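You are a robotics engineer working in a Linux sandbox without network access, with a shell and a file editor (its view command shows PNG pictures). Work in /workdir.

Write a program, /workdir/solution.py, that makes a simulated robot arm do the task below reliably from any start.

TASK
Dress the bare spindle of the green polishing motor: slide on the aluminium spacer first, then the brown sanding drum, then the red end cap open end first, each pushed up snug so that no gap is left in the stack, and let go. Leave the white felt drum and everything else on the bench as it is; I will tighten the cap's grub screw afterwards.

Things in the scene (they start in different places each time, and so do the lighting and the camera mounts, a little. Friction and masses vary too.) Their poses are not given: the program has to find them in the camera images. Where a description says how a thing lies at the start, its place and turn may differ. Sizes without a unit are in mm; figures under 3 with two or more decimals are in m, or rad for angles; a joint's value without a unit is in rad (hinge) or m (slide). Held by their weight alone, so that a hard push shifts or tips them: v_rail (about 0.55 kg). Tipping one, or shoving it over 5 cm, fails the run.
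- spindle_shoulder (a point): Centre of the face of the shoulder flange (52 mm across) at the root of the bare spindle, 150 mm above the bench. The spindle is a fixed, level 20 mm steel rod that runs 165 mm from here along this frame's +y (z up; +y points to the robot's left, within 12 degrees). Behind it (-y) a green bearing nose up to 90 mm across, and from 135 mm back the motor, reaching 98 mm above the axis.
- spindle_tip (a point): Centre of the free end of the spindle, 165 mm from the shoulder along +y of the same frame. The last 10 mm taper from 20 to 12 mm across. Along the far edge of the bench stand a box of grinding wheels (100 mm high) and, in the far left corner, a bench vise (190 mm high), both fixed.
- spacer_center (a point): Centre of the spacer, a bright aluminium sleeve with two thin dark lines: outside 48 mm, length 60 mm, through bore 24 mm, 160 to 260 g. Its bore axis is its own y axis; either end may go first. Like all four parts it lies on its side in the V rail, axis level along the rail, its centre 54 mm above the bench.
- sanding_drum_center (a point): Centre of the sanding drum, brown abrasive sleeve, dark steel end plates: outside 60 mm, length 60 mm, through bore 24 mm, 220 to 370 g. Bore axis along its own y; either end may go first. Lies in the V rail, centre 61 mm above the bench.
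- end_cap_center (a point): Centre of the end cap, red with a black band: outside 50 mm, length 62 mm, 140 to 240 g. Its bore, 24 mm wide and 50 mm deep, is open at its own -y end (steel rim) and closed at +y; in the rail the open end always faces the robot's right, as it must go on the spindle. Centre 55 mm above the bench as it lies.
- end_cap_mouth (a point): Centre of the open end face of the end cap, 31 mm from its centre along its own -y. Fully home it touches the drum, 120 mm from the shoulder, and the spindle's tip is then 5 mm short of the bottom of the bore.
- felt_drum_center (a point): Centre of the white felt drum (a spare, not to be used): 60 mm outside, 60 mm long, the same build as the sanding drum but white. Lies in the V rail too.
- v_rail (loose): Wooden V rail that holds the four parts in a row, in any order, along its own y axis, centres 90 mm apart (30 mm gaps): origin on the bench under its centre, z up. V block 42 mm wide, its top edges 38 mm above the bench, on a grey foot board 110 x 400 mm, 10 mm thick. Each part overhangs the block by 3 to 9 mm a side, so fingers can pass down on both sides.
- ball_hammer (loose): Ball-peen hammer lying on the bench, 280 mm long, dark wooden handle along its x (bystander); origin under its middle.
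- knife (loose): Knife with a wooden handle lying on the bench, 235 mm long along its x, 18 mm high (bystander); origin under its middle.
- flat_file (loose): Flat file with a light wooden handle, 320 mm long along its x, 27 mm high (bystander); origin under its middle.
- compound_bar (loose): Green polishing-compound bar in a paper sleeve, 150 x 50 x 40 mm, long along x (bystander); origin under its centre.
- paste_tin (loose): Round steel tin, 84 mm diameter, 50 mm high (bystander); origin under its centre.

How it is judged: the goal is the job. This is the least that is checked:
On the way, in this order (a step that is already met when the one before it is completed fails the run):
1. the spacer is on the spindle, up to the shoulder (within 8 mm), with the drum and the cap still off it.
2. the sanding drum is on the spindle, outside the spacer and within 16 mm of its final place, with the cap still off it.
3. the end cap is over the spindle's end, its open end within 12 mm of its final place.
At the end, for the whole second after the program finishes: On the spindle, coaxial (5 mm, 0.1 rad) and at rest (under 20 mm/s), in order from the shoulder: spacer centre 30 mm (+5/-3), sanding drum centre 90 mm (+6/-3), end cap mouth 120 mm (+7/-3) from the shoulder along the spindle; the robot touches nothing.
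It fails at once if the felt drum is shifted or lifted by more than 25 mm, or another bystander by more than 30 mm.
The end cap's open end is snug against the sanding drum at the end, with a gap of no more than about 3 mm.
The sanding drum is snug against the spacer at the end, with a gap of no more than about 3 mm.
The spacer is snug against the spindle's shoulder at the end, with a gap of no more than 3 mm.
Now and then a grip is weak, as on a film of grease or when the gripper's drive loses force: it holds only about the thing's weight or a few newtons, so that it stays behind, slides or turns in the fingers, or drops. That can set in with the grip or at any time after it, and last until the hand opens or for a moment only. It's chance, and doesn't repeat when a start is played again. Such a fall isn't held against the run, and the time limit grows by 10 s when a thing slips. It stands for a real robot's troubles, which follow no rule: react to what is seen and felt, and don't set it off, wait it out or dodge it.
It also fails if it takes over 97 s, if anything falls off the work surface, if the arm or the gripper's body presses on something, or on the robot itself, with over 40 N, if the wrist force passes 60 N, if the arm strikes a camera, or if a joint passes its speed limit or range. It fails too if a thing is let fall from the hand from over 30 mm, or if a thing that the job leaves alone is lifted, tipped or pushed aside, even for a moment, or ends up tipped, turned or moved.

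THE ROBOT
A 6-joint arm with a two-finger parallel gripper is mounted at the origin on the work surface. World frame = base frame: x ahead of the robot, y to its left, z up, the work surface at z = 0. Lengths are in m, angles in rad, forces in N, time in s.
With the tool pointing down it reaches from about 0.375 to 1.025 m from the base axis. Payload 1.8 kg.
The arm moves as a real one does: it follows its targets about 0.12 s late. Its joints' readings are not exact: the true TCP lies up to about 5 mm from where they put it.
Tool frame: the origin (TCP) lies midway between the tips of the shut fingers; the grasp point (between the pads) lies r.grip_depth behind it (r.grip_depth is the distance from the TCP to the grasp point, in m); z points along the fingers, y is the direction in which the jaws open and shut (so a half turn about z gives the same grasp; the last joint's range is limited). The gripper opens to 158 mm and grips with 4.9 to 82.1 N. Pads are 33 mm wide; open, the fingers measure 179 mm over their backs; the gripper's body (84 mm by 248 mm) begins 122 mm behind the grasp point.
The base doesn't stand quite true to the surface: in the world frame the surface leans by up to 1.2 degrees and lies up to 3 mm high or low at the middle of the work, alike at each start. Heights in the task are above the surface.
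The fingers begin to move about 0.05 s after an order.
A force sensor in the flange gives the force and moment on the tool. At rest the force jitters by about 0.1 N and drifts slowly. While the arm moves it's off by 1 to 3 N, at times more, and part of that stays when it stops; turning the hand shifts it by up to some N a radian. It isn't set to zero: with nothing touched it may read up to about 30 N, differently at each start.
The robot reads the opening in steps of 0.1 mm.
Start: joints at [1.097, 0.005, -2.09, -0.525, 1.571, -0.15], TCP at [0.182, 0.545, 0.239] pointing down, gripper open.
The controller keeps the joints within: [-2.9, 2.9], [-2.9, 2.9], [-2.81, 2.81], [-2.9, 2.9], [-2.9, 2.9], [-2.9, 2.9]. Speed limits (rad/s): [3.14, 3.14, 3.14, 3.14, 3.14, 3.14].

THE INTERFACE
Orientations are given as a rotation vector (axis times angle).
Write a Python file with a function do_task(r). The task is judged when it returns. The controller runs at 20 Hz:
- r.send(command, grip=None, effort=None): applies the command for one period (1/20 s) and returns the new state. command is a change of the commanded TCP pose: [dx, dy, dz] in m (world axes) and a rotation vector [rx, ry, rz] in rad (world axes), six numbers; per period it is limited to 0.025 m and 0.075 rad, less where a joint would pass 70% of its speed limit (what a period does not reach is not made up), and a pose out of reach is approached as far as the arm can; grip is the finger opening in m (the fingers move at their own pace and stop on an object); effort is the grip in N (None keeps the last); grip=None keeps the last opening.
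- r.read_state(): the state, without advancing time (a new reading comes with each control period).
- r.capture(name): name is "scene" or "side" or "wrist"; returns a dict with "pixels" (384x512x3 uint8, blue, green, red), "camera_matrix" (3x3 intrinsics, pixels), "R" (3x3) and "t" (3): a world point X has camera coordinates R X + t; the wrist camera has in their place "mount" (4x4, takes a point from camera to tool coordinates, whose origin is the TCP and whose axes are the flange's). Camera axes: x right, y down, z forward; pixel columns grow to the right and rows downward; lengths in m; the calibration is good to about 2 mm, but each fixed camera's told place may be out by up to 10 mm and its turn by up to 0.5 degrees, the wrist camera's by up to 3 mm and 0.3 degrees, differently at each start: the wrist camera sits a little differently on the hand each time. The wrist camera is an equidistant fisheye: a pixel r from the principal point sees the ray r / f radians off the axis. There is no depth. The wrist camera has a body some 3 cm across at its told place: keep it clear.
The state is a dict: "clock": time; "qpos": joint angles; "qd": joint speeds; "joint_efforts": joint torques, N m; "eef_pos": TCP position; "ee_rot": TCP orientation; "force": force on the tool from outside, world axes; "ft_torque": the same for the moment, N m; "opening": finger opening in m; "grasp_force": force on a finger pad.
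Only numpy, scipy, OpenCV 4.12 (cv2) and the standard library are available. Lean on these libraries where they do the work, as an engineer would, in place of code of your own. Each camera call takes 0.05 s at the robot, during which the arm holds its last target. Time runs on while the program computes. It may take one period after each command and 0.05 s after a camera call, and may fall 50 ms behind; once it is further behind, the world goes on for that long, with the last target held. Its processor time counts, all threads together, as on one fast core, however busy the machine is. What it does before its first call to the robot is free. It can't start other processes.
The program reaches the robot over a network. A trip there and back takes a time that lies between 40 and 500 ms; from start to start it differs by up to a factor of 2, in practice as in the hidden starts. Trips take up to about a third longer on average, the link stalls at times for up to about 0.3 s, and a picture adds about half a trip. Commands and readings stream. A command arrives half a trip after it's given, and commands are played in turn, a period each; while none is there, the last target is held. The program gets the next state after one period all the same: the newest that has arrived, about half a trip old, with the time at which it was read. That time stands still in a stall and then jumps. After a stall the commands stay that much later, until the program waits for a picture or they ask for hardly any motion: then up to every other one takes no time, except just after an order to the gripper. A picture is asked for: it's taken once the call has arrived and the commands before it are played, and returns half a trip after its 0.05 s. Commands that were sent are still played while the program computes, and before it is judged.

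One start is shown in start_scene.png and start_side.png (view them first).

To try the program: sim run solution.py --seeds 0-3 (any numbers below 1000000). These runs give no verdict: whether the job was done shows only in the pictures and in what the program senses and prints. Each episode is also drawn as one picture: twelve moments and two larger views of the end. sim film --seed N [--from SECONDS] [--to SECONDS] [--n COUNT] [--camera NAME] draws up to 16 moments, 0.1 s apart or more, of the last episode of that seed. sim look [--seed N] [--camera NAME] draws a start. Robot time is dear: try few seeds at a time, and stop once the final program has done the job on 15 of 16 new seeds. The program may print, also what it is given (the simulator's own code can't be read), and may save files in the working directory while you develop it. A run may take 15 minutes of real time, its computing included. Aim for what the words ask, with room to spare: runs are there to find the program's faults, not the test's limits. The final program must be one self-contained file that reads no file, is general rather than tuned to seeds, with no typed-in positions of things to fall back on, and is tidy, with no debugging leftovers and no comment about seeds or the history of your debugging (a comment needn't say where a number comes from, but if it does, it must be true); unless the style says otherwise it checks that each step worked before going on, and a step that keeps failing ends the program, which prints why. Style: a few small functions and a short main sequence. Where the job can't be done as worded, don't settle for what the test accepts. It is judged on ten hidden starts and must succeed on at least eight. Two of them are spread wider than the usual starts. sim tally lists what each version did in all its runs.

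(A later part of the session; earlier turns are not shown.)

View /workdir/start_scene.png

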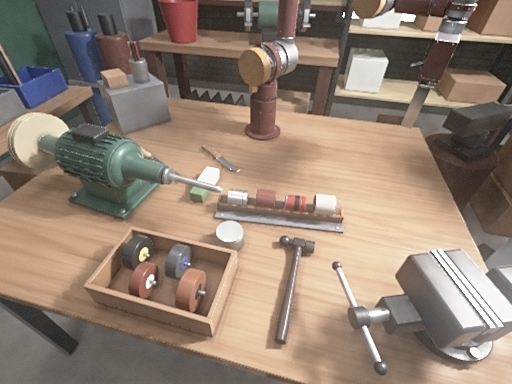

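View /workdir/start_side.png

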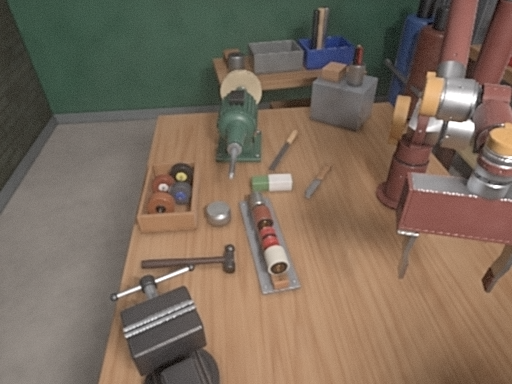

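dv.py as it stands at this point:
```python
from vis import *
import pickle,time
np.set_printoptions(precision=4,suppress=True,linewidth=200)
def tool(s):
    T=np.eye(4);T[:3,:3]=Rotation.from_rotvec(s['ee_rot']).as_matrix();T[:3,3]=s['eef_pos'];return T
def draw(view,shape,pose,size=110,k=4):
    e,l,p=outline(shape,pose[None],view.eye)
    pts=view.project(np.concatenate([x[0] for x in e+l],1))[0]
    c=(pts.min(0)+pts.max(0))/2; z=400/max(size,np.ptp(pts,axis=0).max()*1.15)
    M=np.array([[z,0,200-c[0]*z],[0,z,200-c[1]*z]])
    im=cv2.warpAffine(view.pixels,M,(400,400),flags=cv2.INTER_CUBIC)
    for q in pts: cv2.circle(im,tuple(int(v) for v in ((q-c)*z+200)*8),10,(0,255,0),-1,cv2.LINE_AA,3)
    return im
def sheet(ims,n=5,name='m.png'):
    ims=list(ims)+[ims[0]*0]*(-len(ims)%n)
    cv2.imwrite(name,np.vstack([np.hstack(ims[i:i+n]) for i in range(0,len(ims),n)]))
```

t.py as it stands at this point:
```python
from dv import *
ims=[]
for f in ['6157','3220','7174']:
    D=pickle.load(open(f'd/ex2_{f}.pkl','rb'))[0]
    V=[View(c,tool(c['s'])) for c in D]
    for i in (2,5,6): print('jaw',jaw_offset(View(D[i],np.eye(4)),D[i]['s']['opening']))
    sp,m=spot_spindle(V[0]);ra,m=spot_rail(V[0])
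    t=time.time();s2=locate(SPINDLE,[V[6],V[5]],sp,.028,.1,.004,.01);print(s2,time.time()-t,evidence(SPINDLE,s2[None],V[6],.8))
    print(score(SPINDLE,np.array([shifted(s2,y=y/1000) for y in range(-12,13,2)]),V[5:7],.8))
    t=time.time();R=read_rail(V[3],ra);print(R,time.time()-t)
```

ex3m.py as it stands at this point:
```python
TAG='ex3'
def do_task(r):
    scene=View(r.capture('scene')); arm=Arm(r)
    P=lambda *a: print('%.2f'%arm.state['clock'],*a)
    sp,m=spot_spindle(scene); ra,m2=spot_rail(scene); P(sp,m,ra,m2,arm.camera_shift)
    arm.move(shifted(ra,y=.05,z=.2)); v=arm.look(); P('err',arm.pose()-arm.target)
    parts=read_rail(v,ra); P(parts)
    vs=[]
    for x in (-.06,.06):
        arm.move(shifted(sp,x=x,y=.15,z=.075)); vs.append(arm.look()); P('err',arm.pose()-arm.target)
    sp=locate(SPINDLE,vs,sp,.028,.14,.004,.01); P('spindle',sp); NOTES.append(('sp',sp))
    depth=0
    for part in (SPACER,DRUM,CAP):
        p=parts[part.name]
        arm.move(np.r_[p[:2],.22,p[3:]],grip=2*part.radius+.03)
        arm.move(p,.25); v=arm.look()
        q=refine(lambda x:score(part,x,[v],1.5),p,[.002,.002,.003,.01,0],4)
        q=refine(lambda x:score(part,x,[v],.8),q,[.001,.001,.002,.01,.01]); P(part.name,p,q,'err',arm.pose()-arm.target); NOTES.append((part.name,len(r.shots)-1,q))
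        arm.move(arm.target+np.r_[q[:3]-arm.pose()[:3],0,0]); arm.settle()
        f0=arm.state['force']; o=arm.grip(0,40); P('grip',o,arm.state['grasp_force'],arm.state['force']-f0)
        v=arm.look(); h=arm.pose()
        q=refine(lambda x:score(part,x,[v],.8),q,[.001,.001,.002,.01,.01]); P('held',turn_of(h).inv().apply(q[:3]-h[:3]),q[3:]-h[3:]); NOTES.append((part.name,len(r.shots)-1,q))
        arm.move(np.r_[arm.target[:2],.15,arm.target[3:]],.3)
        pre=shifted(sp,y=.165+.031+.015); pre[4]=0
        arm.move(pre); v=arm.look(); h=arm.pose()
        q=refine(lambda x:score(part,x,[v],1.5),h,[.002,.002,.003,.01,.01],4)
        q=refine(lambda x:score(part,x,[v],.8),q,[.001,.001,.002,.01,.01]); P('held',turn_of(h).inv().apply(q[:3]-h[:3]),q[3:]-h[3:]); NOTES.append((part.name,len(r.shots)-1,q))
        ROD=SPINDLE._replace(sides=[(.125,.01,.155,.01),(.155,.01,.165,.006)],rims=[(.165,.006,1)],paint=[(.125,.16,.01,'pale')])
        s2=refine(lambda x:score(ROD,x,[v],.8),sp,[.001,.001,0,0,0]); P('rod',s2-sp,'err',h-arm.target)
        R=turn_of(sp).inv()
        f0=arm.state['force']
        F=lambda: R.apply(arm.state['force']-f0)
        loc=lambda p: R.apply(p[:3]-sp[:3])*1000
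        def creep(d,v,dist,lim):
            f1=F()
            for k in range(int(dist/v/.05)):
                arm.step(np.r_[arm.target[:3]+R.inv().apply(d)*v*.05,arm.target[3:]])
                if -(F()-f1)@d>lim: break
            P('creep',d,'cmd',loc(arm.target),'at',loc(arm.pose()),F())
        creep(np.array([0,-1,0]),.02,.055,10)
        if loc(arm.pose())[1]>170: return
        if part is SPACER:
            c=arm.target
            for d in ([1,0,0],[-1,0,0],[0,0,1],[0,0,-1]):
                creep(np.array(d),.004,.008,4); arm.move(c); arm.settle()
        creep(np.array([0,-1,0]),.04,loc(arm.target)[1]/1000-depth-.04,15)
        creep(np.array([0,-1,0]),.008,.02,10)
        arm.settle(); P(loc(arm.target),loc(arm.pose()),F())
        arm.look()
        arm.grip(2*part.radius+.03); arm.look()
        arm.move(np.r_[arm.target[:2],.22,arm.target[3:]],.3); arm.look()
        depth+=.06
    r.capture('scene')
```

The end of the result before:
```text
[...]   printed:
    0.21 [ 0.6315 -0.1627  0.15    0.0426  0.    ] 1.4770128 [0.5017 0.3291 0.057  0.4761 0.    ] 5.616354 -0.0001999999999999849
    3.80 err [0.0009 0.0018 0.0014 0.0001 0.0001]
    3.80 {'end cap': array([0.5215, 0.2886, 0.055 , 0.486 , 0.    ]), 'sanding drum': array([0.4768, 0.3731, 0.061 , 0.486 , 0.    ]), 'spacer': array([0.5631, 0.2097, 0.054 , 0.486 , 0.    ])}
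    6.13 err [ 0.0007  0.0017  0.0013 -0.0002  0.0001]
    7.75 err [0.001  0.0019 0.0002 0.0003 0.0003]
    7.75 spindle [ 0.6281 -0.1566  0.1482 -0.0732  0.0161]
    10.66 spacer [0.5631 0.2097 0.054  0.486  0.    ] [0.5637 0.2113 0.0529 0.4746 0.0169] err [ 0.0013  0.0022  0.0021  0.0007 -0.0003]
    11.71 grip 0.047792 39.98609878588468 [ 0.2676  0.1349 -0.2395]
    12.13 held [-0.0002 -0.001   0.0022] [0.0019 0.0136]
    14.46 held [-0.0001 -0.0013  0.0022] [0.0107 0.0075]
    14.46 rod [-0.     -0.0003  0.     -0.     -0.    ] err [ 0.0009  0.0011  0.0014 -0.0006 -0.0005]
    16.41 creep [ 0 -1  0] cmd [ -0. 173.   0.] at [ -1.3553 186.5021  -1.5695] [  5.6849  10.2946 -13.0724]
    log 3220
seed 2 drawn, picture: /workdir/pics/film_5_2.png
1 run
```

```bash
cd /workdir; cat > t.py <<'E'
from dv import *
S,log,N=pickle.load(open('d/ex3_3220.pkl','rb'))
sp=N[0][1];R=turn_of(sp).inv()
V=[View(c,tool(c['s'])) for c in S]
ims=[draw(V[3],SPINDLE,sp),draw(V[4],SPINDLE,sp)]+[draw(V[i],SPACER,q) for n,i,q in N[1:]]+[draw(V[-1],SPINDLE,sp)]
sheet(ims,3)
f0=log[-45][3]['force'];c0=log[-45][0]
for c,g,e,s in log[-45:]: print(round(s['clock'],2),R.apply(c-c0)*1000,(R.apply(s['eef_pos']+[0,0,.0115]-sp[:3])*1000).round(1),R.apply(s['force']-f0).round(1),R.apply(s['ft_torque']-log[-45][3]['ft_torque']).round(2))
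E
python3 t.py
```

View /workdir/m.png

```text
13.98 [0. 0. 0.] [  0.4 212.    1.8] [0. 0. 0.] [0. 0. 0.]
14.03 [0. 0. 0.] [  0.2 212.4   1.5] [-0.4  0.1 -0.3] [ 0.09  0.04 -0.  ]
14.08 [0. 0. 0.] [  0.2 212.    1.4] [-0.3 -0.4  0.2] [-0.02  0.03  0.01]
14.13 [0. 0. 0.] [  0.5 211.8   1.4] [ 0.1 -0.7  0.5] [-0.07  0.    0.  ]
14.18 [0. 0. 0.] [  0.6 212.2   1.5] [ 0.4 -0.2  0.5] [0.03 0.02 0.01]
14.23 [0. 0. 0.] [  0.6 212.3   1.5] [0.1 0.2 0.6] [ 0.05  0.02 -0.  ]
14.28 [0. 0. 0.] [  0.7 211.9   1.5] [ 0.  -0.6  0.3] [-0.04  0.    0.01]
14.56 [-0. -1.  0.] [  0.8 212.3   1.3] [ 0.2 -0.2  0.7] [0.01 0.02 0.  ]
14.61 [-0. -2.  0.] [  0.8 212.4   1.3] [0.2 0.2 1.1] [ 0.02  0.03 -0.01]
14.66 [-0. -3.  0.] [  0.9 212.2   1.3] [0.5 0.2 1. ] [-0.02  0.02 -0.01]
14.71 [-0. -4.  0.] [  0.9 212.2   1.3] [ 0.4 -0.1  0.7] [-0.02  0.02  0.01]
14.76 [-0. -5.  0.] [  0.8 212.5   1.3] [0.1 0.1 0.5] [ 0.02  0.01 -0.  ]
14.81 [-0. -6.  0.] [  0.8 212.5   1.3] [-0.2  0.7  0.4] [ 0.08  0.03 -0.01]
14.86 [-0. -7.  0.] [  1.  211.5   1.3] [-0.4  0.3  0.9] [ 0.03  0.03 -0.  ]
14.91 [-0. -8.  0.] [  1.2 210.2   1.4] [-0.2 -0.2  0.7] [-0.01  0.01 -0.  ]
14.96 [-0. -9.  0.] [  1.4 209.    1.4] [-0.2 -0.2  0.7] [-0.01  0.02 -0.01]
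15.01 [ -0. -10.   0.] [  1.5 208.    1.4] [-0.5  0.3  1.1] [ 0.01  0.02 -0.01]
15.06 [ -0. -11.   0.] [  1.7 206.7   1.4] [-0.6  0.5  1. ] [-0.    0.02 -0.01]
15.11 [ -0. -12.   0.] [  1.9 205.4   1.4] [-1.3  0.2  0.7] [-0.01  0.01 -0.  ]
15.16 [ -0. -13.   0.] [  2.1 204.3   1.5] [-1.1  0.2  0.8] [-0.01  0.01 -0.  ]
15.21 [ -0. -14.   0.] [  2.2 203.1   1.4] [-0.1  0.2  1. ] [ 0.   -0.04 -0.01]
15.26 [ -0. -15.   0.] [  1.7 201.9   1. ] [-0.1 -0.2  0.8] [-0.02  0.    0.  ]
15.31 [ -0. -16.   0.] [  1.1 200.9   0.2] [0.2 0.3 0.7] [-0.    0.01 -0.01]
15.36 [ -0. -17.   0.] [  0.5 199.8  -0.4] [-0.3  0.4  0.9] [-0.02  0.04 -0.01]
15.41 [ -0. -18.   0.] [  0.2 198.7  -0.7] [ 0.9 -0.   1.3] [ 0.    0.02 -0.01]
15.46 [ -0. -19.   0.] [ -0.  197.7  -0.6] [-0.2 -0.1  1.3] [-0.01  0.04 -0.  ]
15.51 [ -0. -20.   0.] [  0.1 196.7  -0.2] [-0.5  0.8  1.8] [ 0.    0.02 -0.01]
15.56 [ -0. -21.   0.] [  0.2 195.7   0.2] [-0.8 -0.   1.6] [-0.01  0.01 -0.  ]
15.61 [ -0. -22.   0.] [  0.1 194.9   0.4] [-0.3  0.4  0.9] [ 0.09 -0.02 -0.01]
15.66 [ -0. -23.   0.] [ -0.2 194.2   0.2] [-0.1  0.8 -0.2] [ 0.23 -0.03 -0.01]
15.71 [ -0. -24.   0.] [ -0.5 193.5   0. ] [ 0.   0.5 -0.6] [0.33 0.   0.  ]
15.76 [ -0. -25.   0.] [ -0.8 192.8  -0.2] [-0.2  1.5 -1.4] [ 0.49 -0.07  0.01]
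15.81 [ -0. -26.   0.] [ -0.9 192.2  -0.3] [ 0.3  2.3 -2.7] [ 0.67 -0.16  0.01]
15.86 [ -0. -27.   0.] [ -1.  191.8  -0.4] [-0.1  3.1 -3. ] [ 0.9  -0.15  0.01]
15.91 [ -0. -28.   0.] [ -1.  191.3  -0.4] [ 0.5  4.3 -3.9] [ 1.14 -0.22  0.02]
15.96 [ -0. -29.   0.] [ -1.  190.9  -0.5] [ 1.   4.8 -4.6] [ 1.4  -0.31  0.04]
16.01 [ -0. -30.   0.] [ -1.  190.4  -0.6] [ 1.2  4.9 -5.5] [ 1.65 -0.41  0.05]
16.06 [ -0. -31.   0.] [ -1.  190.   -0.7] [ 1.5  6.1 -6.5] [ 1.92 -0.54  0.07]
16.11 [ -0. -32.   0.] [ -1.1 189.5  -0.8] [ 1.8  6.6 -7.7] [ 2.14 -0.72  0.1 ]
16.16 [ -0. -33.   0.] [ -1.1 189.   -0.9] [ 2.9  7.2 -8.9] [ 2.34 -0.88  0.13]
16.21 [ -0. -34.   0.] [ -1.2 188.5  -1.1] [ 4.4  7.6 -9.7] [ 2.52 -1.02  0.14]
16.26 [ -0. -35.   0.] [ -1.3 188.   -1.2] [  4.7   8.  -11.1] [ 2.72 -1.18  0.17]
16.31 [ -0. -36.   0.] [ -1.4 187.5  -1.4] [  5.4   8.9 -11.2] [ 2.9  -1.34  0.19]
16.36 [ -0. -37.   0.] [ -1.4 187.   -1.5] [  5.9   9.6 -12.4] [ 3.11 -1.5   0.21]
16.41 [ -0. -38.   0.] [ -1.4 186.7  -1.6] [  5.8  10.2 -12.3] [ 3.32 -1.49  0.22]
```

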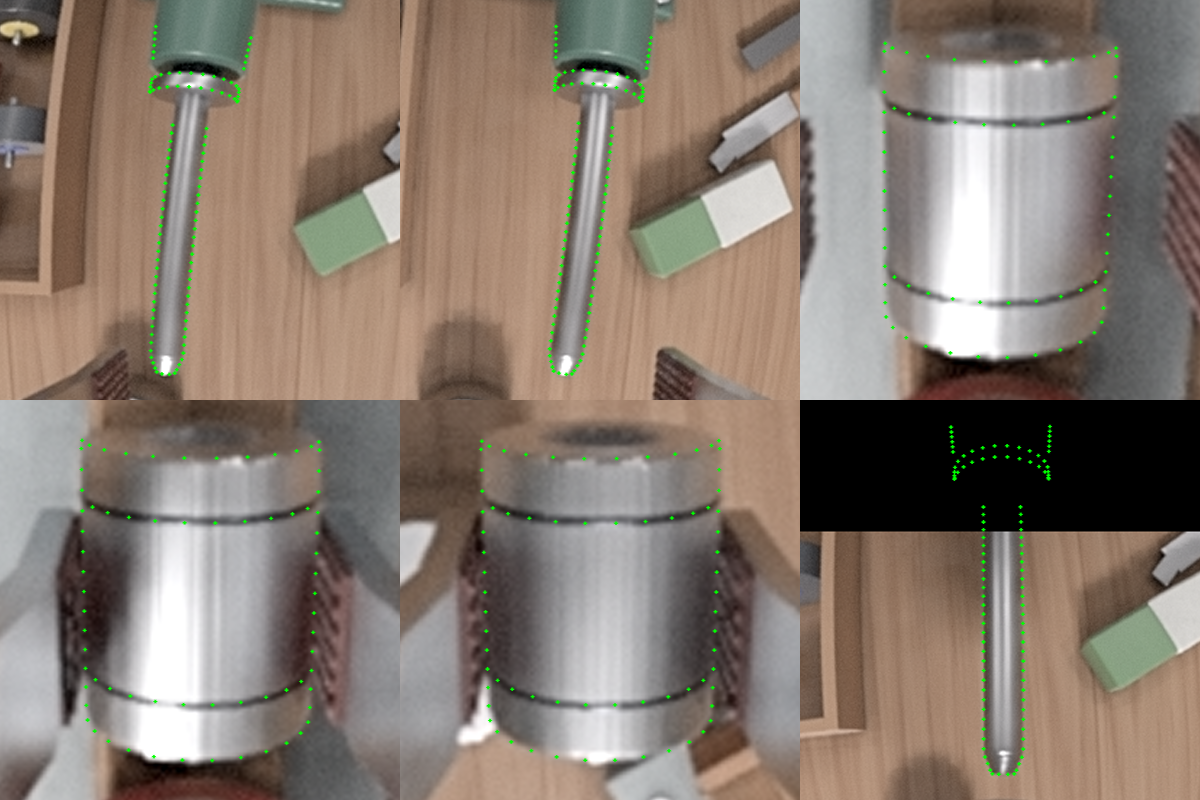

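```bash
cd /workdir; python3 - <<'E'
s=open('ex3m.py').read()
s=s.replace("v=arm.look(); P('err',arm.pose()-arm.target)\n    parts","v=arm.look(); arm.target[:3]=arm.pose()[:3]\n    parts")
s=s.replace("sp=locate(SPINDLE,vs,sp,.028,.14,.004,.01); P('spindle',sp); NOTES.append(('sp',sp))","""sp=locate(SPINDLE,vs,sp,.028,.14,.004,.01); P('spindle',sp); NOTES.append(('sp',sp.copy()))
    sp[2]-=.002;sp[4]=.008""")
a=s.index("        creep(np.array([0,-1,0]),.02,.055,10)");b=s.index("        arm.settle(); P(loc")
s=s[:a]+'''        gz=(q[2]-h[2]); arm.move(shifted(arm.target,z=-gz))
        def slide(to,v):
            stall=0
            for k in range(200):
                f=F(); lat=np.sign(f)*np.clip(np.abs(f)-1.8,0,6)*.0008
                lat[1]=-v*np.clip((9-f[1])/6,-.3,1)
                arm.step(np.r_[arm.target[:3]+R.inv().apply(lat)*.05,arm.target[3:]])
                stall=stall+1 if f[1]>6 and np.hypot(f[0],f[2])<4 else 0
                if loc(arm.target)[1]<to*1000 or stall>5: break
            P('slide',k,'cmd',loc(arm.target),'at',loc(arm.pose()),F())
        def probe():
            c=arm.target; got=[]
            for d in ([1,0,0],[-1,0,0],[0,0,1],[0,0,-1]):
                arm.settle(); creep(np.array(d),.006,.012,3); got.append(loc(arm.pose())); arm.move(c)
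            g=np.array(got); P('PROBE',part.name,'x',g[:2,0].mean(),'y',g[:,1].mean(),'z',g[2:,2].mean(),'gz',gz*1000); NOTES.append(('probe',sp,g,gz))
        slide(.175,.02)
        if loc(arm.pose())[1]>190: return
        slide(.14,.05)
        if part is SPACER: probe()
        slide(depth+.042,.06)
        if part is SPACER: probe()
        slide(depth+.015,.015)
'''+s[b:]
s=s.replace("            P('creep',d,'cmd',loc(arm.target),'at',loc(arm.pose()),F())\n","")
open('ex3m.py','w').write(s)
E
cat vis.py arm0.py ex3m.py harness.py > ex3.py; sim run ex3.py --seeds 2-4
```

```text
seed 2: ran (42.74 s, 0.43 s of it while the program computed)
  peaks (forces smoothed over 0.04 s; joint_speed as a share of its limit): {'wrist_N': 24.74, 'joint_speed': 0.32}
  printed:
    0.20 [ 0.6315 -0.1627  0.15    0.0426  0.    ] 1.4770128 [0.5017 0.3291 0.057  0.4761 0.    ] 5.616354 -0.0001999999999999849
    3.78 {'end cap': array([0.5214, 0.2885, 0.055 , 0.4856, 0.    ]), 'sanding drum': array([0.4768, 0.3731, 0.061 , 0.4856, 0.    ]), 'spacer': array([0.563 , 0.2096, 0.054 , 0.4856, 0.    ])}
    6.16 err [-0.0002 -0.0001 -0.0001 -0.0001  0.0001]
    7.72 err [ 0.      0.     -0.0013  0.0003  0.0003]
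    7.72 spindle [ 0.6282 -0.1565  0.1485 -0.0734  0.0119]
    10.62 spacer [0.563  0.2096 0.054  0.4856 0.    ] [0.5637 0.2114 0.0527 0.481  0.0197] err [ 0.0004  0.0004  0.0007  0.0007 -0.0003]
    11.52 grip 0.047792 39.99181065475568 [ 1.1067  0.4877 -0.197 ]
    11.93 held [ 0.      0.0027 -0.0005] [0.0046 0.0596]
    14.16 held [-0.0002  0.0012  0.0021] [0.0087 0.0297]
    14.16 rod [ 0.0002 -0.0008  0.      0.      0.    ] err [-0.0001  0.0001  0.      0.0008 -0.001 ]
    16.11 slide 35 cmd [ -0.004  174.9832  -2.0981] at [  0.0089 178.7327  -2.1579] [-1.6623  0.2255  0.9583]
    16.81 slide 13 cmd [ -0.004  139.9832  -2.0981] at [  0.0298 149.5411  -2.1498] [-0.6971 -0.5968  0.047 ]
    20.81 PROBE spacer x 0.1163248335918966 y 140.02164115597782 z -1.2008163869358812 gz 2.0982152465763293
    22.46 slide 32 cmd [-0.0582 41.1445 -2.6513] at [-1.0727 52.7079 -3.7335] [-1.4295 -1.1152  0.2034]
    26.96 PROBE spacer x 0.8644557617767358 y 41.22603788499089 z -1.7935496491183751 gz 2.0982152465763293
    28.46 slide 29 cmd [ 0.8301 23.7934 -4.1415] at [ 1.62   29.8394 -4.7515] [-2.0403 10.6394  2.2227]
    28.71 [ 0.8301 23.7934 -4.1415] [ 1.6178 29.8374 -4.7528] [-2.0475 10.2357  2.3675]
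    35.52 sanding drum [0.4768 0.3731 0.061  0.4856 0.    ] [ 0.477   0.3735  0.0581  0.4842 -0.0165] err [ 0.0002 -0.0001 -0.0001 -0.0002  0.    ]
    36.62 grip 0.059739999999999994 39.99759321799502 [0.5484 0.0592 0.1205]
    37.03 held [-0.0002  0.0022 -0.0032] [0.0094 0.0301]
    39.71 held [-0.0015  0.0026 -0.0038] [-0.005   0.0479]
    39.71 rod [ 0.0001 -0.0005  0.      0.      0.    ] err [-0.0003  0.0004 -0.      0.0012 -0.0009]
    41.36 slide 28 cmd [ -0.     189.0017   3.7963] at [ -0.0293 196.685    4.361 ] [ 0.079  11.4834  1.7701]
    log 3220
seed 3: ran (54.58 s, 0.49 s of it while the program computed)
  peaks (forces smoothed over 0.04 s; joint_speed as a share of its limit): {'wrist_N': 24.37, 'joint_speed': 0.3}
  printed:
    0.17 [ 0.6549 -0.1499  0.15    0.2231  0.    ] 1.6674898 [0.4352 0.1929 0.057  0.1543 0.    ] 6.0903883 0.0006000000000000128
    3.96 {'end cap': array([0.4397, 0.1525, 0.055 , 0.1387, 0.    ]), 'sanding drum': array([0.4137, 0.3386, 0.061 , 0.1387, 0.    ]), 'spacer': array([0.4518, 0.0658, 0.054 , 0.1387, 0.    ])}
    5.80 err [-0.0004  0.     -0.0007 -0.0001  0.0007]
    7.34 err [ 0.     -0.     -0.0008  0.0002  0.0004]
    7.34 spindle [ 0.644  -0.136   0.1509  0.1229  0.0175]
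    10.10 spacer [0.4518 0.0658 0.054  0.1387 0.    ] [0.4527 0.0662 0.0528 0.1393 0.0259] err [ 0.001  -0.      0.001   0.0002 -0.0003]
    10.95 grip 0.047792 39.99659205903299 [ 0.6681  0.1049 -1.3981]
    11.34 held [-0.0001  0.0013 -0.0005] [0.0052 0.0552]
    13.48 held [-0.0002  0.0002  0.0003] [0.0032 0.022 ]
    13.48 rod [ 0.     -0.0009 -0.      0.      0.    ] err [-0.0006 -0.0001 -0.001   0.0001  0.0001]
    15.38 slide 35 cmd [  0.     174.9974  -0.3276] at [ -0.1525 178.1837  -0.4587] [0.3678 0.2452 0.1719]
    16.08 slide 13 cmd [  0.     139.9974  -0.3276] at [  0.112  148.1628  -0.3133] [-0.2293  0.46   -1.9238]
    19.68 PROBE spacer x 0.38571893077380776 y 140.0485750689007 z -0.7341608699124288 gz 0.3276149924535954
    21.33 slide 32 cmd [ 0.1449 41.085  -0.7999] at [ 0.2637 50.9787 -0.7509] [ 0.1692  0.6314 -0.8107]
    25.68 PROBE spacer x 0.2535031776697634 y 41.25555599684379 z -1.191578520320331 gz 0.3276149924535954
    27.08 slide 27 cmd [ 0.6947 24.935  -2.0981] at [ 1.9433 30.33   -2.855 ] [-1.3918  9.581   2.2185]
    27.33 [ 0.6947 24.935  -2.0981] [ 1.9439 30.3313 -2.8538] [-1.2044  9.7849  1.9362]
    33.44 sanding drum [0.4137 0.3386 0.061  0.1387 0.    ] [ 0.4134  0.3375  0.0605  0.1399 -0.0238] err [ 0.0002  0.     -0.0001 -0.0001  0.0003]
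    34.24 grip 0.059843 39.999934531515464 [ 0.4767 -0.2681 -0.825 ]
    34.63 held [-0.0004  0.0002 -0.0005] [ 0.0059 -0.0149]
    37.12 held [-0.0005  0.0002 -0.001 ] [ 0.0013 -0.0127]
    37.12 rod [ 0.0001 -0.0005 -0.      0.      0.    ] err [-0.0003  0.      0.      0.0006 -0.0007]
    39.72 slide 48 cmd [  1.2477 174.0272  -3.6752] at [ -0.9965 178.0764  -2.352 ] [ 1.1702  0.9538 -5.707 ]
    40.42 slide 13 cmd [  1.2131 139.0272  -3.9714] at [  1.5978 146.7591  -3.5294] [-1.4834 -0.7906 -0.3433]
    41.07 slide 12 cmd [  1.2025 100.0272  -3.9714] at [  1.7063 109.7974  -3.817 ] [-2.925   0.6321 -0.8222]
    42.42 slide 26 cmd [ 1.054  84.4483 -3.9171] at [ 1.9369 91.0854 -4.7542] [-1.9306 10.1222  2.4084]
    42.67 [ 1.054  84.4483 -3.9171] [ 1.9362 91.0859 -4.7524] [-1.9923 10.1488  2.3678]
    47.83 end cap [0.4397 0.1525 0.055  0.1387 0.    ] [0.4391 0.1568 0.0465 0.1262 0.0229] err [ 0.0008  0.0001  0.0009 -0.0002  0.0008]
    48.93 grip 0.04944 39.992103659023996 [ 0.1195 -0.1963 -0.1495]
    49.32 held [-0.0003  0.0004  0.0023] [-0.0096  0.0925]
    51.76 held [-0.0005  0.0022 -0.0019] [-0.0042  0.0841]
    51.76 rod [ 0.0001 -0.0006 -0.      0.      0.    ] err [-0.0002 -0.0001 -0.0006 -0.      0.0001]
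    53.22 slide 24 cmd [  0.     193.716    2.0849] at [  0.2312 200.3865   1.6215] [-0.8383 10.6697  2.3265]
    log 7174
seed 4: ran (41.76 s, 0.45 s of it while the program computed)
  peaks (forces smoothed over 0.04 s; joint_speed as a share of its limit): {'wrist_N': 20.41, 'joint_speed': 0.32}
  printed:
    0.18 [ 0.6375 -0.1498  0.15   -0.0978  0.    ] 1.3307782 [0.4953 0.3179 0.057  0.3419 0.    ] 5.6455584 0.0006000000000000128
    3.82 {'end cap': array([0.4573, 0.4477, 0.055 , 0.3704, 0.    ]), 'sanding drum': array([0.5547, 0.1968, 0.061 , 0.3704, 0.    ]), 'spacer': array([0.5226, 0.2796, 0.054 , 0.3704, 0.    ])}
    6.25 err [-0.0002 -0.0001 -0.0001 -0.0001  0.0001]
    7.85 err [ 0.0001  0.0001 -0.0012  0.0004  0.0001]
    7.85 spindle [ 0.6493 -0.1324  0.147  -0.1625  0.0122]
    10.98 spacer [0.5226 0.2796 0.054  0.3704 0.    ] [0.5228 0.2791 0.0536 0.3705 0.0067] err [0.0005 0.0003 0.0008 0.0003 0.0001]
    11.88 grip 0.047792 39.99067374650622 [1.3825 0.2784 0.2153]
    12.28 held [-0.0002 -0.0004  0.001 ] [-0.0001  0.0116]
    15.03 held [-0.0002 -0.0004  0.0005] [0.0063 0.0044]
    15.03 rod [-0.0003 -0.0007  0.     -0.      0.    ] err [-0.0001 -0.0005 -0.0003 -0.0003 -0.0006]
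    16.93 slide 35 cmd [  0.     174.9959  -0.5174] at [  0.0292 178.4495  -0.5886] [-0.8252  0.9162 -0.1543]
    17.62 slide 13 cmd [  0.     139.9959  -0.5174] at [  0.06   148.6537  -0.5612] [-0.6563  1.3357 -0.46  ]
    21.52 PROBE spacer x 0.4268762000810594 y 139.75657439950686 z 1.3270585771912855 gz 0.5174093158175075
    23.18 slide 32 cmd [-0.1505 41.0677 -0.5751] at [-0.1215 51.4142 -0.6481] [-0.4286  0.9735 -0.2049]
    27.48 PROBE spacer x 0.24215307177188106 y 40.74224577092728 z -1.2273099145147799 gz 0.5174093158175075
    28.93 slide 28 cmd [-1.1026 24.1537  0.6121] at [-1.2162 30.3732  0.0187] [-1.2649  9.8814  0.7569]
    29.18 [-1.1026 24.1537  0.6121] [-1.2166 30.3738  0.0213] [-1.0111 10.2434  0.8209]
    34.85 sanding drum [0.5547 0.1968 0.061  0.3704 0.    ] [ 0.5545  0.1967  0.0531  0.3748 -0.0219] err [ 0.0005  0.      0.0008  0.0005 -0.    ]
    36.00 grip 0.059636999999999996 39.99643946997821 [ 1.9278  0.8828 -1.037 ]
    36.39 held [-0.0003  0.0001  0.0008] [ 0.0196 -0.0175]
    38.79 held [-0.0009  0.0025 -0.0037] [-0.0271  0.0216]
    38.79 rod [-0.0002 -0.0014  0.     -0.      0.    ] err [-0.0003 -0.0006 -0.0008 -0.0004 -0.001 ]
    40.39 slide 27 cmd [  0.     188.8314   3.7325] at [ -0.9792 196.3173   3.9701] [ 2.0404  9.9374 -0.0496]
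    log 4371
seed 2 drawn, picture: /workdir/pics/film_8_2.png
seed 3 drawn, picture: /workdir/pics/film_8_3.png
seed 4 drawn, picture: /workdir/pics/film_8_4.png
3 run
```

```bash
cd /workdir; cat > t.py <<'E'
from dv import *
ims=[]
PS={p.name:p for p in (SPACER,DRUM,CAP)}
for f in ('3220','7174','4371'):
    S,log,N=pickle.load(open(f'd/ex3_{f}.pkl','rb'))
    for n in N:
        if n[0] in ('sanding drum','end cap'):
            v=View(S[n[1]],tool(S[n[1]]['s']));ims.append(draw(v,PS[n[0]],n[2],125))
    for i in (8,9,10): 
        if f!='4371' or i==10: ims.append(cv2.resize(S[i]['pixels'][50:300,140:390],(400,400),interpolation=cv2.INTER_CUBIC))
sheet(ims,5)
E
python3 t.py
```

View /workdir/m.png

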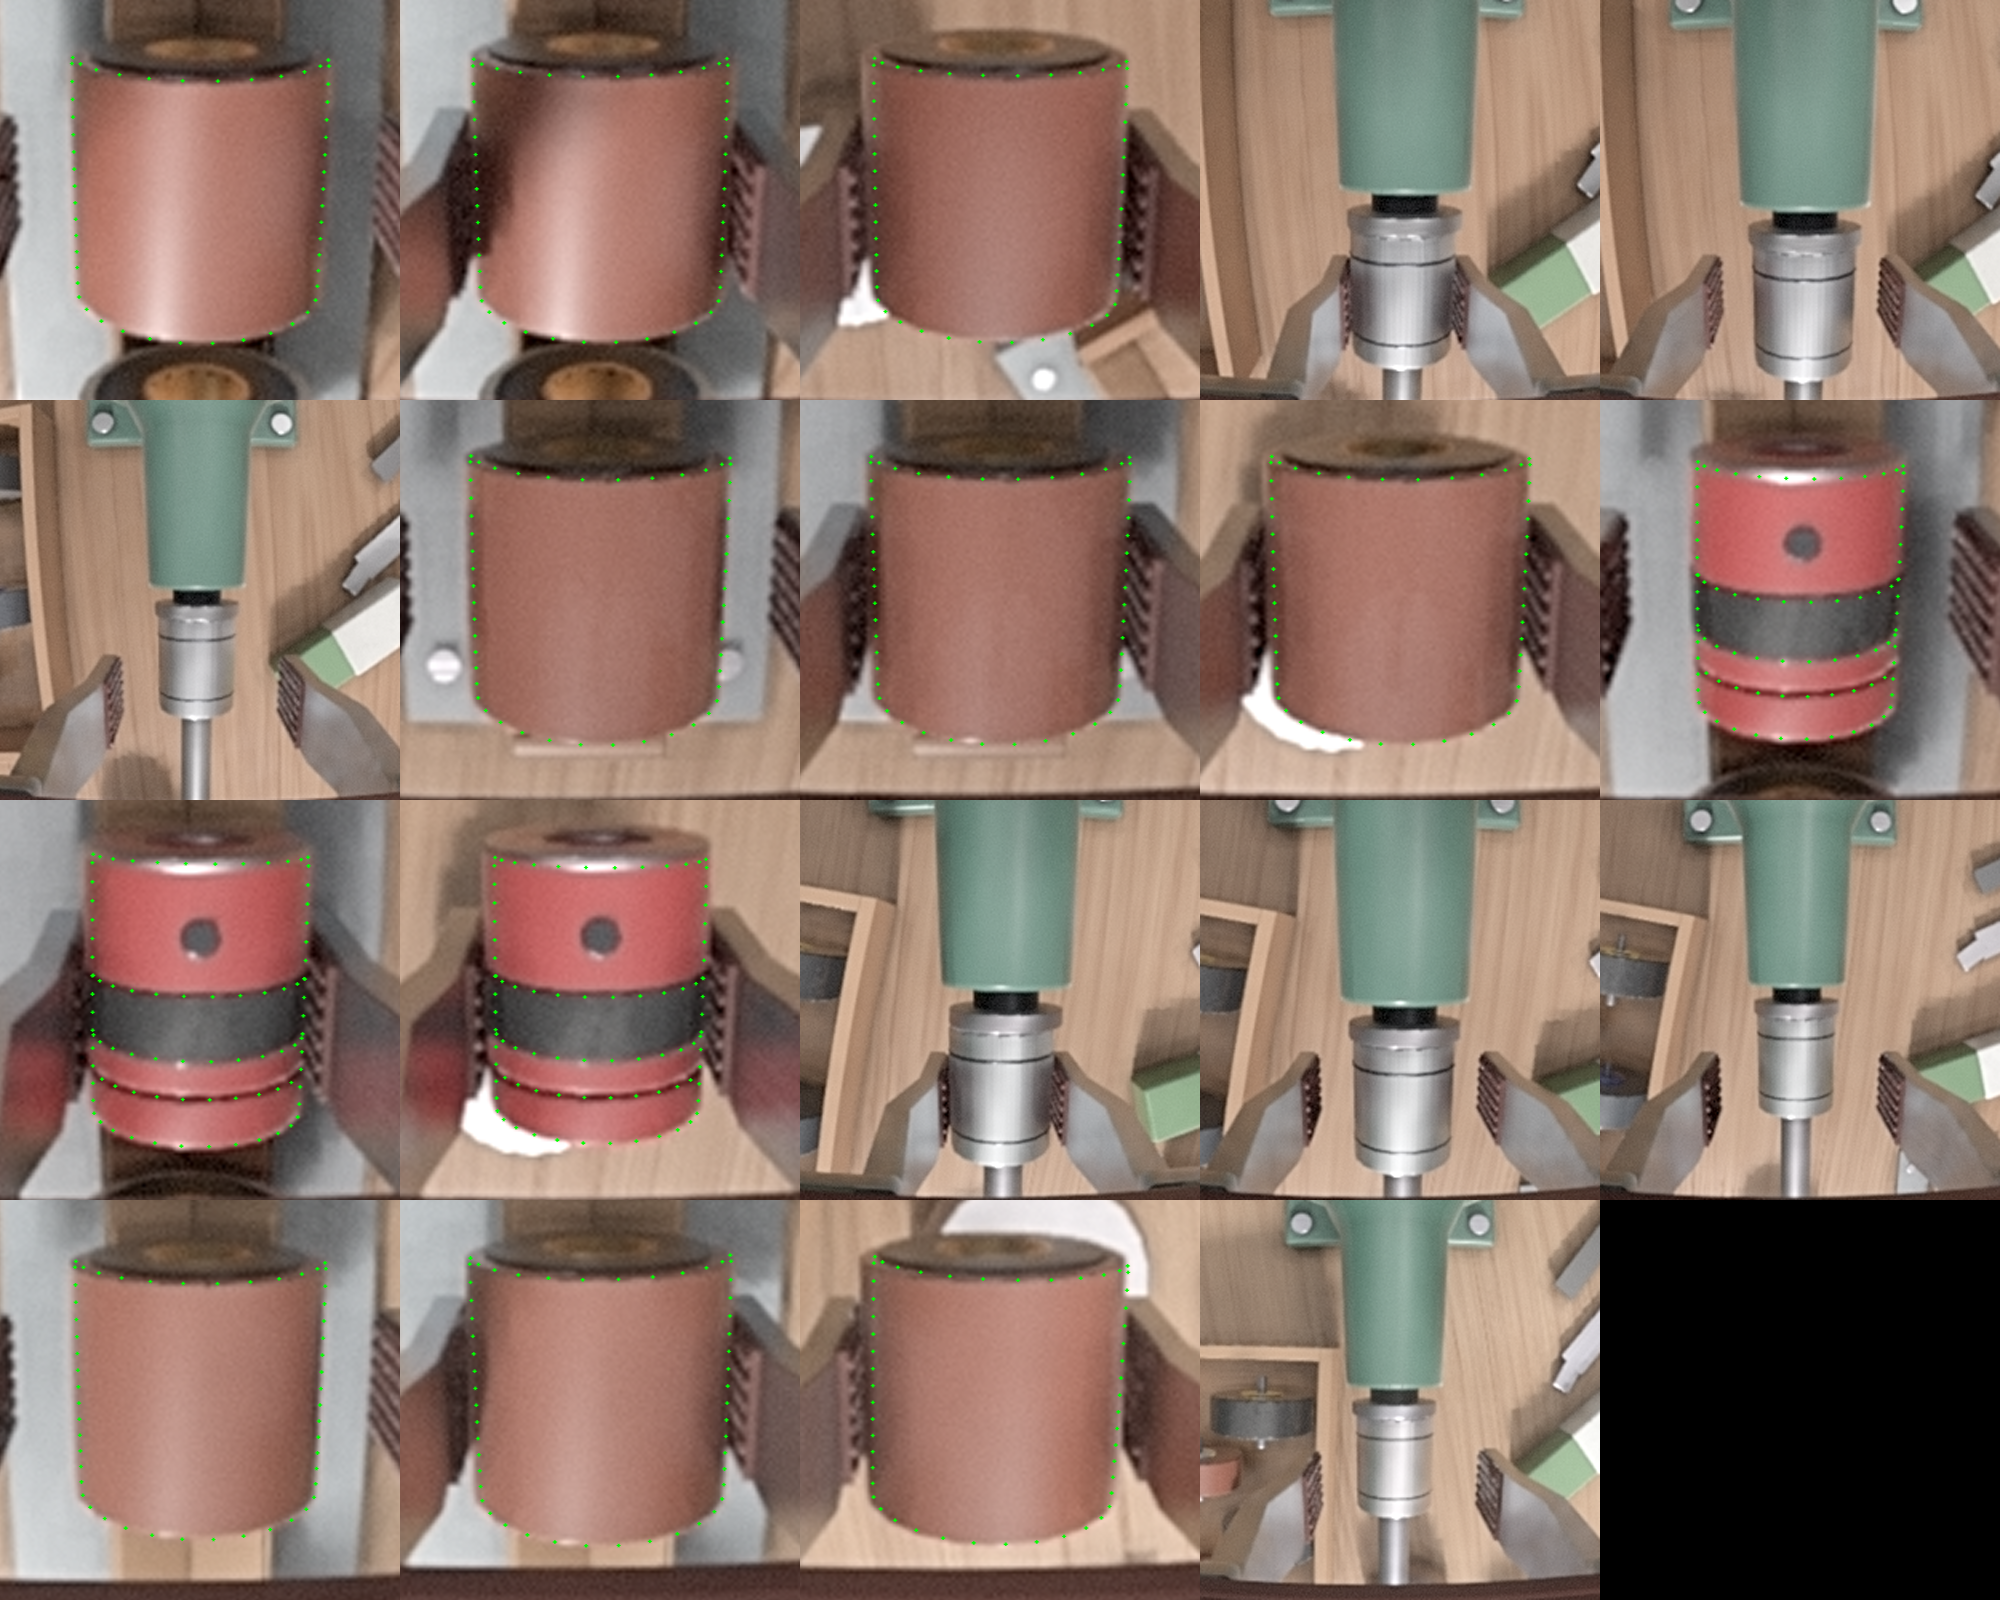

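```bash
cd /workdir; cat > t.py <<'E'
from dv import *
PS={p.name:p for p in (SPACER,DRUM,CAP)}
from scipy.optimize import minimize
def hand(s): return s['eef_pos']-Rotation.from_rotvec(s['ee_rot']).apply([0,0,.0115])
rows=[]
def ortho(view,pose,y0,y1,r,w=.036,k=6000):
    ys=np.arange(y0,y1,1/k);xs=np.arange(-w,w,1/k)
    a=axis_of(pose);c=pose[:3]
    f=view.eye-c;f=unit(f-a*(f@a));s=np.cross(a,f)
    P=c+ys[None,:,None]*a+xs[:,None,None]*s+np.sqrt(np.clip(r*r-xs**2,0,1))[:,None,None]*f
    im=cv2.remap(view.pixels,view.project(P),None,cv2.INTER_CUBIC)
    for y in np.arange(np.ceil(y0*200)/200,y1,.005):
        u=int((y-y0)*k);cv2.line(im,(u,len(xs)//2-8),(u,len(xs)//2+8),(0,255,0) if abs(y)>1e-6 else (255,0,0),1)
    return im
for f in ('3220','7174','4371'):
    S,log,N=pickle.load(open(f'd/ex3_{f}.pkl','rb'))
    V=[View(c,tool(c['s'])) for c in S]
    print(f)
    sp=N[0][1].copy()
    for vs in (V[3:5],V[3:4],V[4:5]):
        s0=sp.copy();s0[4]=.013
        print('sp',refine(lambda p:score(SPINDLE,p,vs,.8),s0,[.001,.001,.002,.003,0],10))
    for n in N[1:]:
        if n[0]=='probe':
            _,s,g,gz=n; z=s[:3]+turn_of(s).apply([g[:2,0].mean()/1000,g[:,1].mean()/1000,g[2:,2].mean()/1000]);print('  probe hand',z,'range',g[0,0]-g[1,0],g[2,2]-g[3,2])
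            continue
        q=n[2].copy();q[4]=.013;P=PS[n[0]];h=hand(S[n[1]]['s'])
        q=refine(lambda p:score(P,p,[V[n[1]]],.8),q,[.001,.001,.003,.005,0],12)
        print('  ',n[0],'hand',h,'rel',((q[:3]-h)*1000).round(1),'bench',round((q[2]-P.rest)*1000,1))
        if h[2]>.1: rows.append(ortho(V[n[1]],q,-.04,.04,P.radius))
sheet(rows,4)
E
python3 t.py
```

View /workdir/m.png

```text
3220
sp [ 0.6279 -0.1566  0.1482 -0.0738  0.013 ]
sp [ 0.628  -0.1572  0.1473 -0.077   0.013 ]
sp [ 0.6276 -0.1568  0.1469 -0.0724  0.013 ]
   spacer hand [0.5634 0.21   0.0547] rel [ 0.2  1.1 -1.6] bench -0.9
   spacer hand [0.5629 0.2107 0.0516] rel [-0.6  0.8  1.8] bench -0.5
   spacer hand [0.6435 0.054  0.1482] rel [-0.4  0.6  2.7] bench 96.9
  probe hand [ 0.6386 -0.0169  0.1464] range 3.728427870703233 -0.010763968657394818
  probe hand [ 0.6321 -0.1155  0.145 ] range 3.9388826524319276 -0.017839592406535543
   sanding drum hand [0.477  0.373  0.0609] rel [-0.6  1.4 -3.9] bench -4.1
   sanding drum hand [0.4769 0.3738 0.0584] rel [-1.1  1.2 -2.5] bench -5.2
   sanding drum hand [0.6434 0.0543 0.1482] rel [-1.5  1.7 -2.5] bench 84.6
7174
sp [ 0.6446 -0.1358  0.1512  0.123   0.013 ]
sp [ 0.6449 -0.1362  0.1498  0.1214  0.013 ]
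sp [ 0.6439 -0.1366  0.1471  0.1268  0.013 ]
   spacer hand [0.4528 0.0657 0.055 ] rel [ 0.5  0.1 -1.7] bench -0.7
   spacer hand [0.4519 0.0662 0.0518] rel [ 0.4 -0.1  1.4] bench -0.8
   spacer hand [0.6176 0.0734 0.1497] rel [ 0.4 -0.1  0.8] bench 96.5
  probe hand [0.6273 0.003  0.1493] range 2.2377927668075843 -0.0076048583591763474
  probe hand [ 0.6392 -0.095   0.1481] range 3.3035208203409603 -0.018698645324714436
   sanding drum hand [0.4139 0.3386 0.0609] rel [-0.2  0.2 -1.8] bench -1.9
   sanding drum hand [0.4129 0.3377 0.0602] rel [ 0.   1.  -1.5] bench -2.3
   sanding drum hand [0.6179 0.0734 0.1506] rel [-0.2  1.2 -2.1] bench 87.5
   end cap hand [0.4405 0.1527 0.0559] rel [-0.9  3.9 -8.9] bench -8.0
   end cap hand [0.4383 0.1566 0.0454] rel [ 0.3 -0.7  2.7] bench -6.9
   end cap hand [0.618  0.0733 0.15  ] rel [ 0.4 -0.6  2.4] bench 97.4
4371
sp [ 0.6499 -0.1325  0.147  -0.1626  0.013 ]
sp [ 0.6507 -0.133   0.1442 -0.1638  0.013 ]
sp [ 0.6489 -0.1335  0.1437 -0.1622  0.013 ]
   spacer hand [0.523  0.2799 0.0548] rel [ 0.2 -0.3 -1.4] bench -0.7
   spacer hand [0.5222 0.2795 0.0529] rel [ 0.5 -0.2  1. ] bench -0.1
   spacer hand [0.6834 0.0753 0.1464] rel [ 0.4 -0.2  0.1] bench 92.6
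  probe hand [0.6724 0.0054 0.1475] range 2.2331085092723892 -0.016983369727015862
  probe hand [ 0.6562 -0.0922  0.1441] range 3.0639652177486356 4.058505432491345
   sanding drum hand [0.5552 0.1968 0.0618] rel [-0.7  1.1 -9.9] bench -9.2
   sanding drum hand [0.554  0.1966 0.0519] rel [-0.1  1.3 -0.4] bench -9.5
   sanding drum hand [0.6831 0.0752 0.1459] rel [ 0.1  2.2 -3.3] bench 81.6
```

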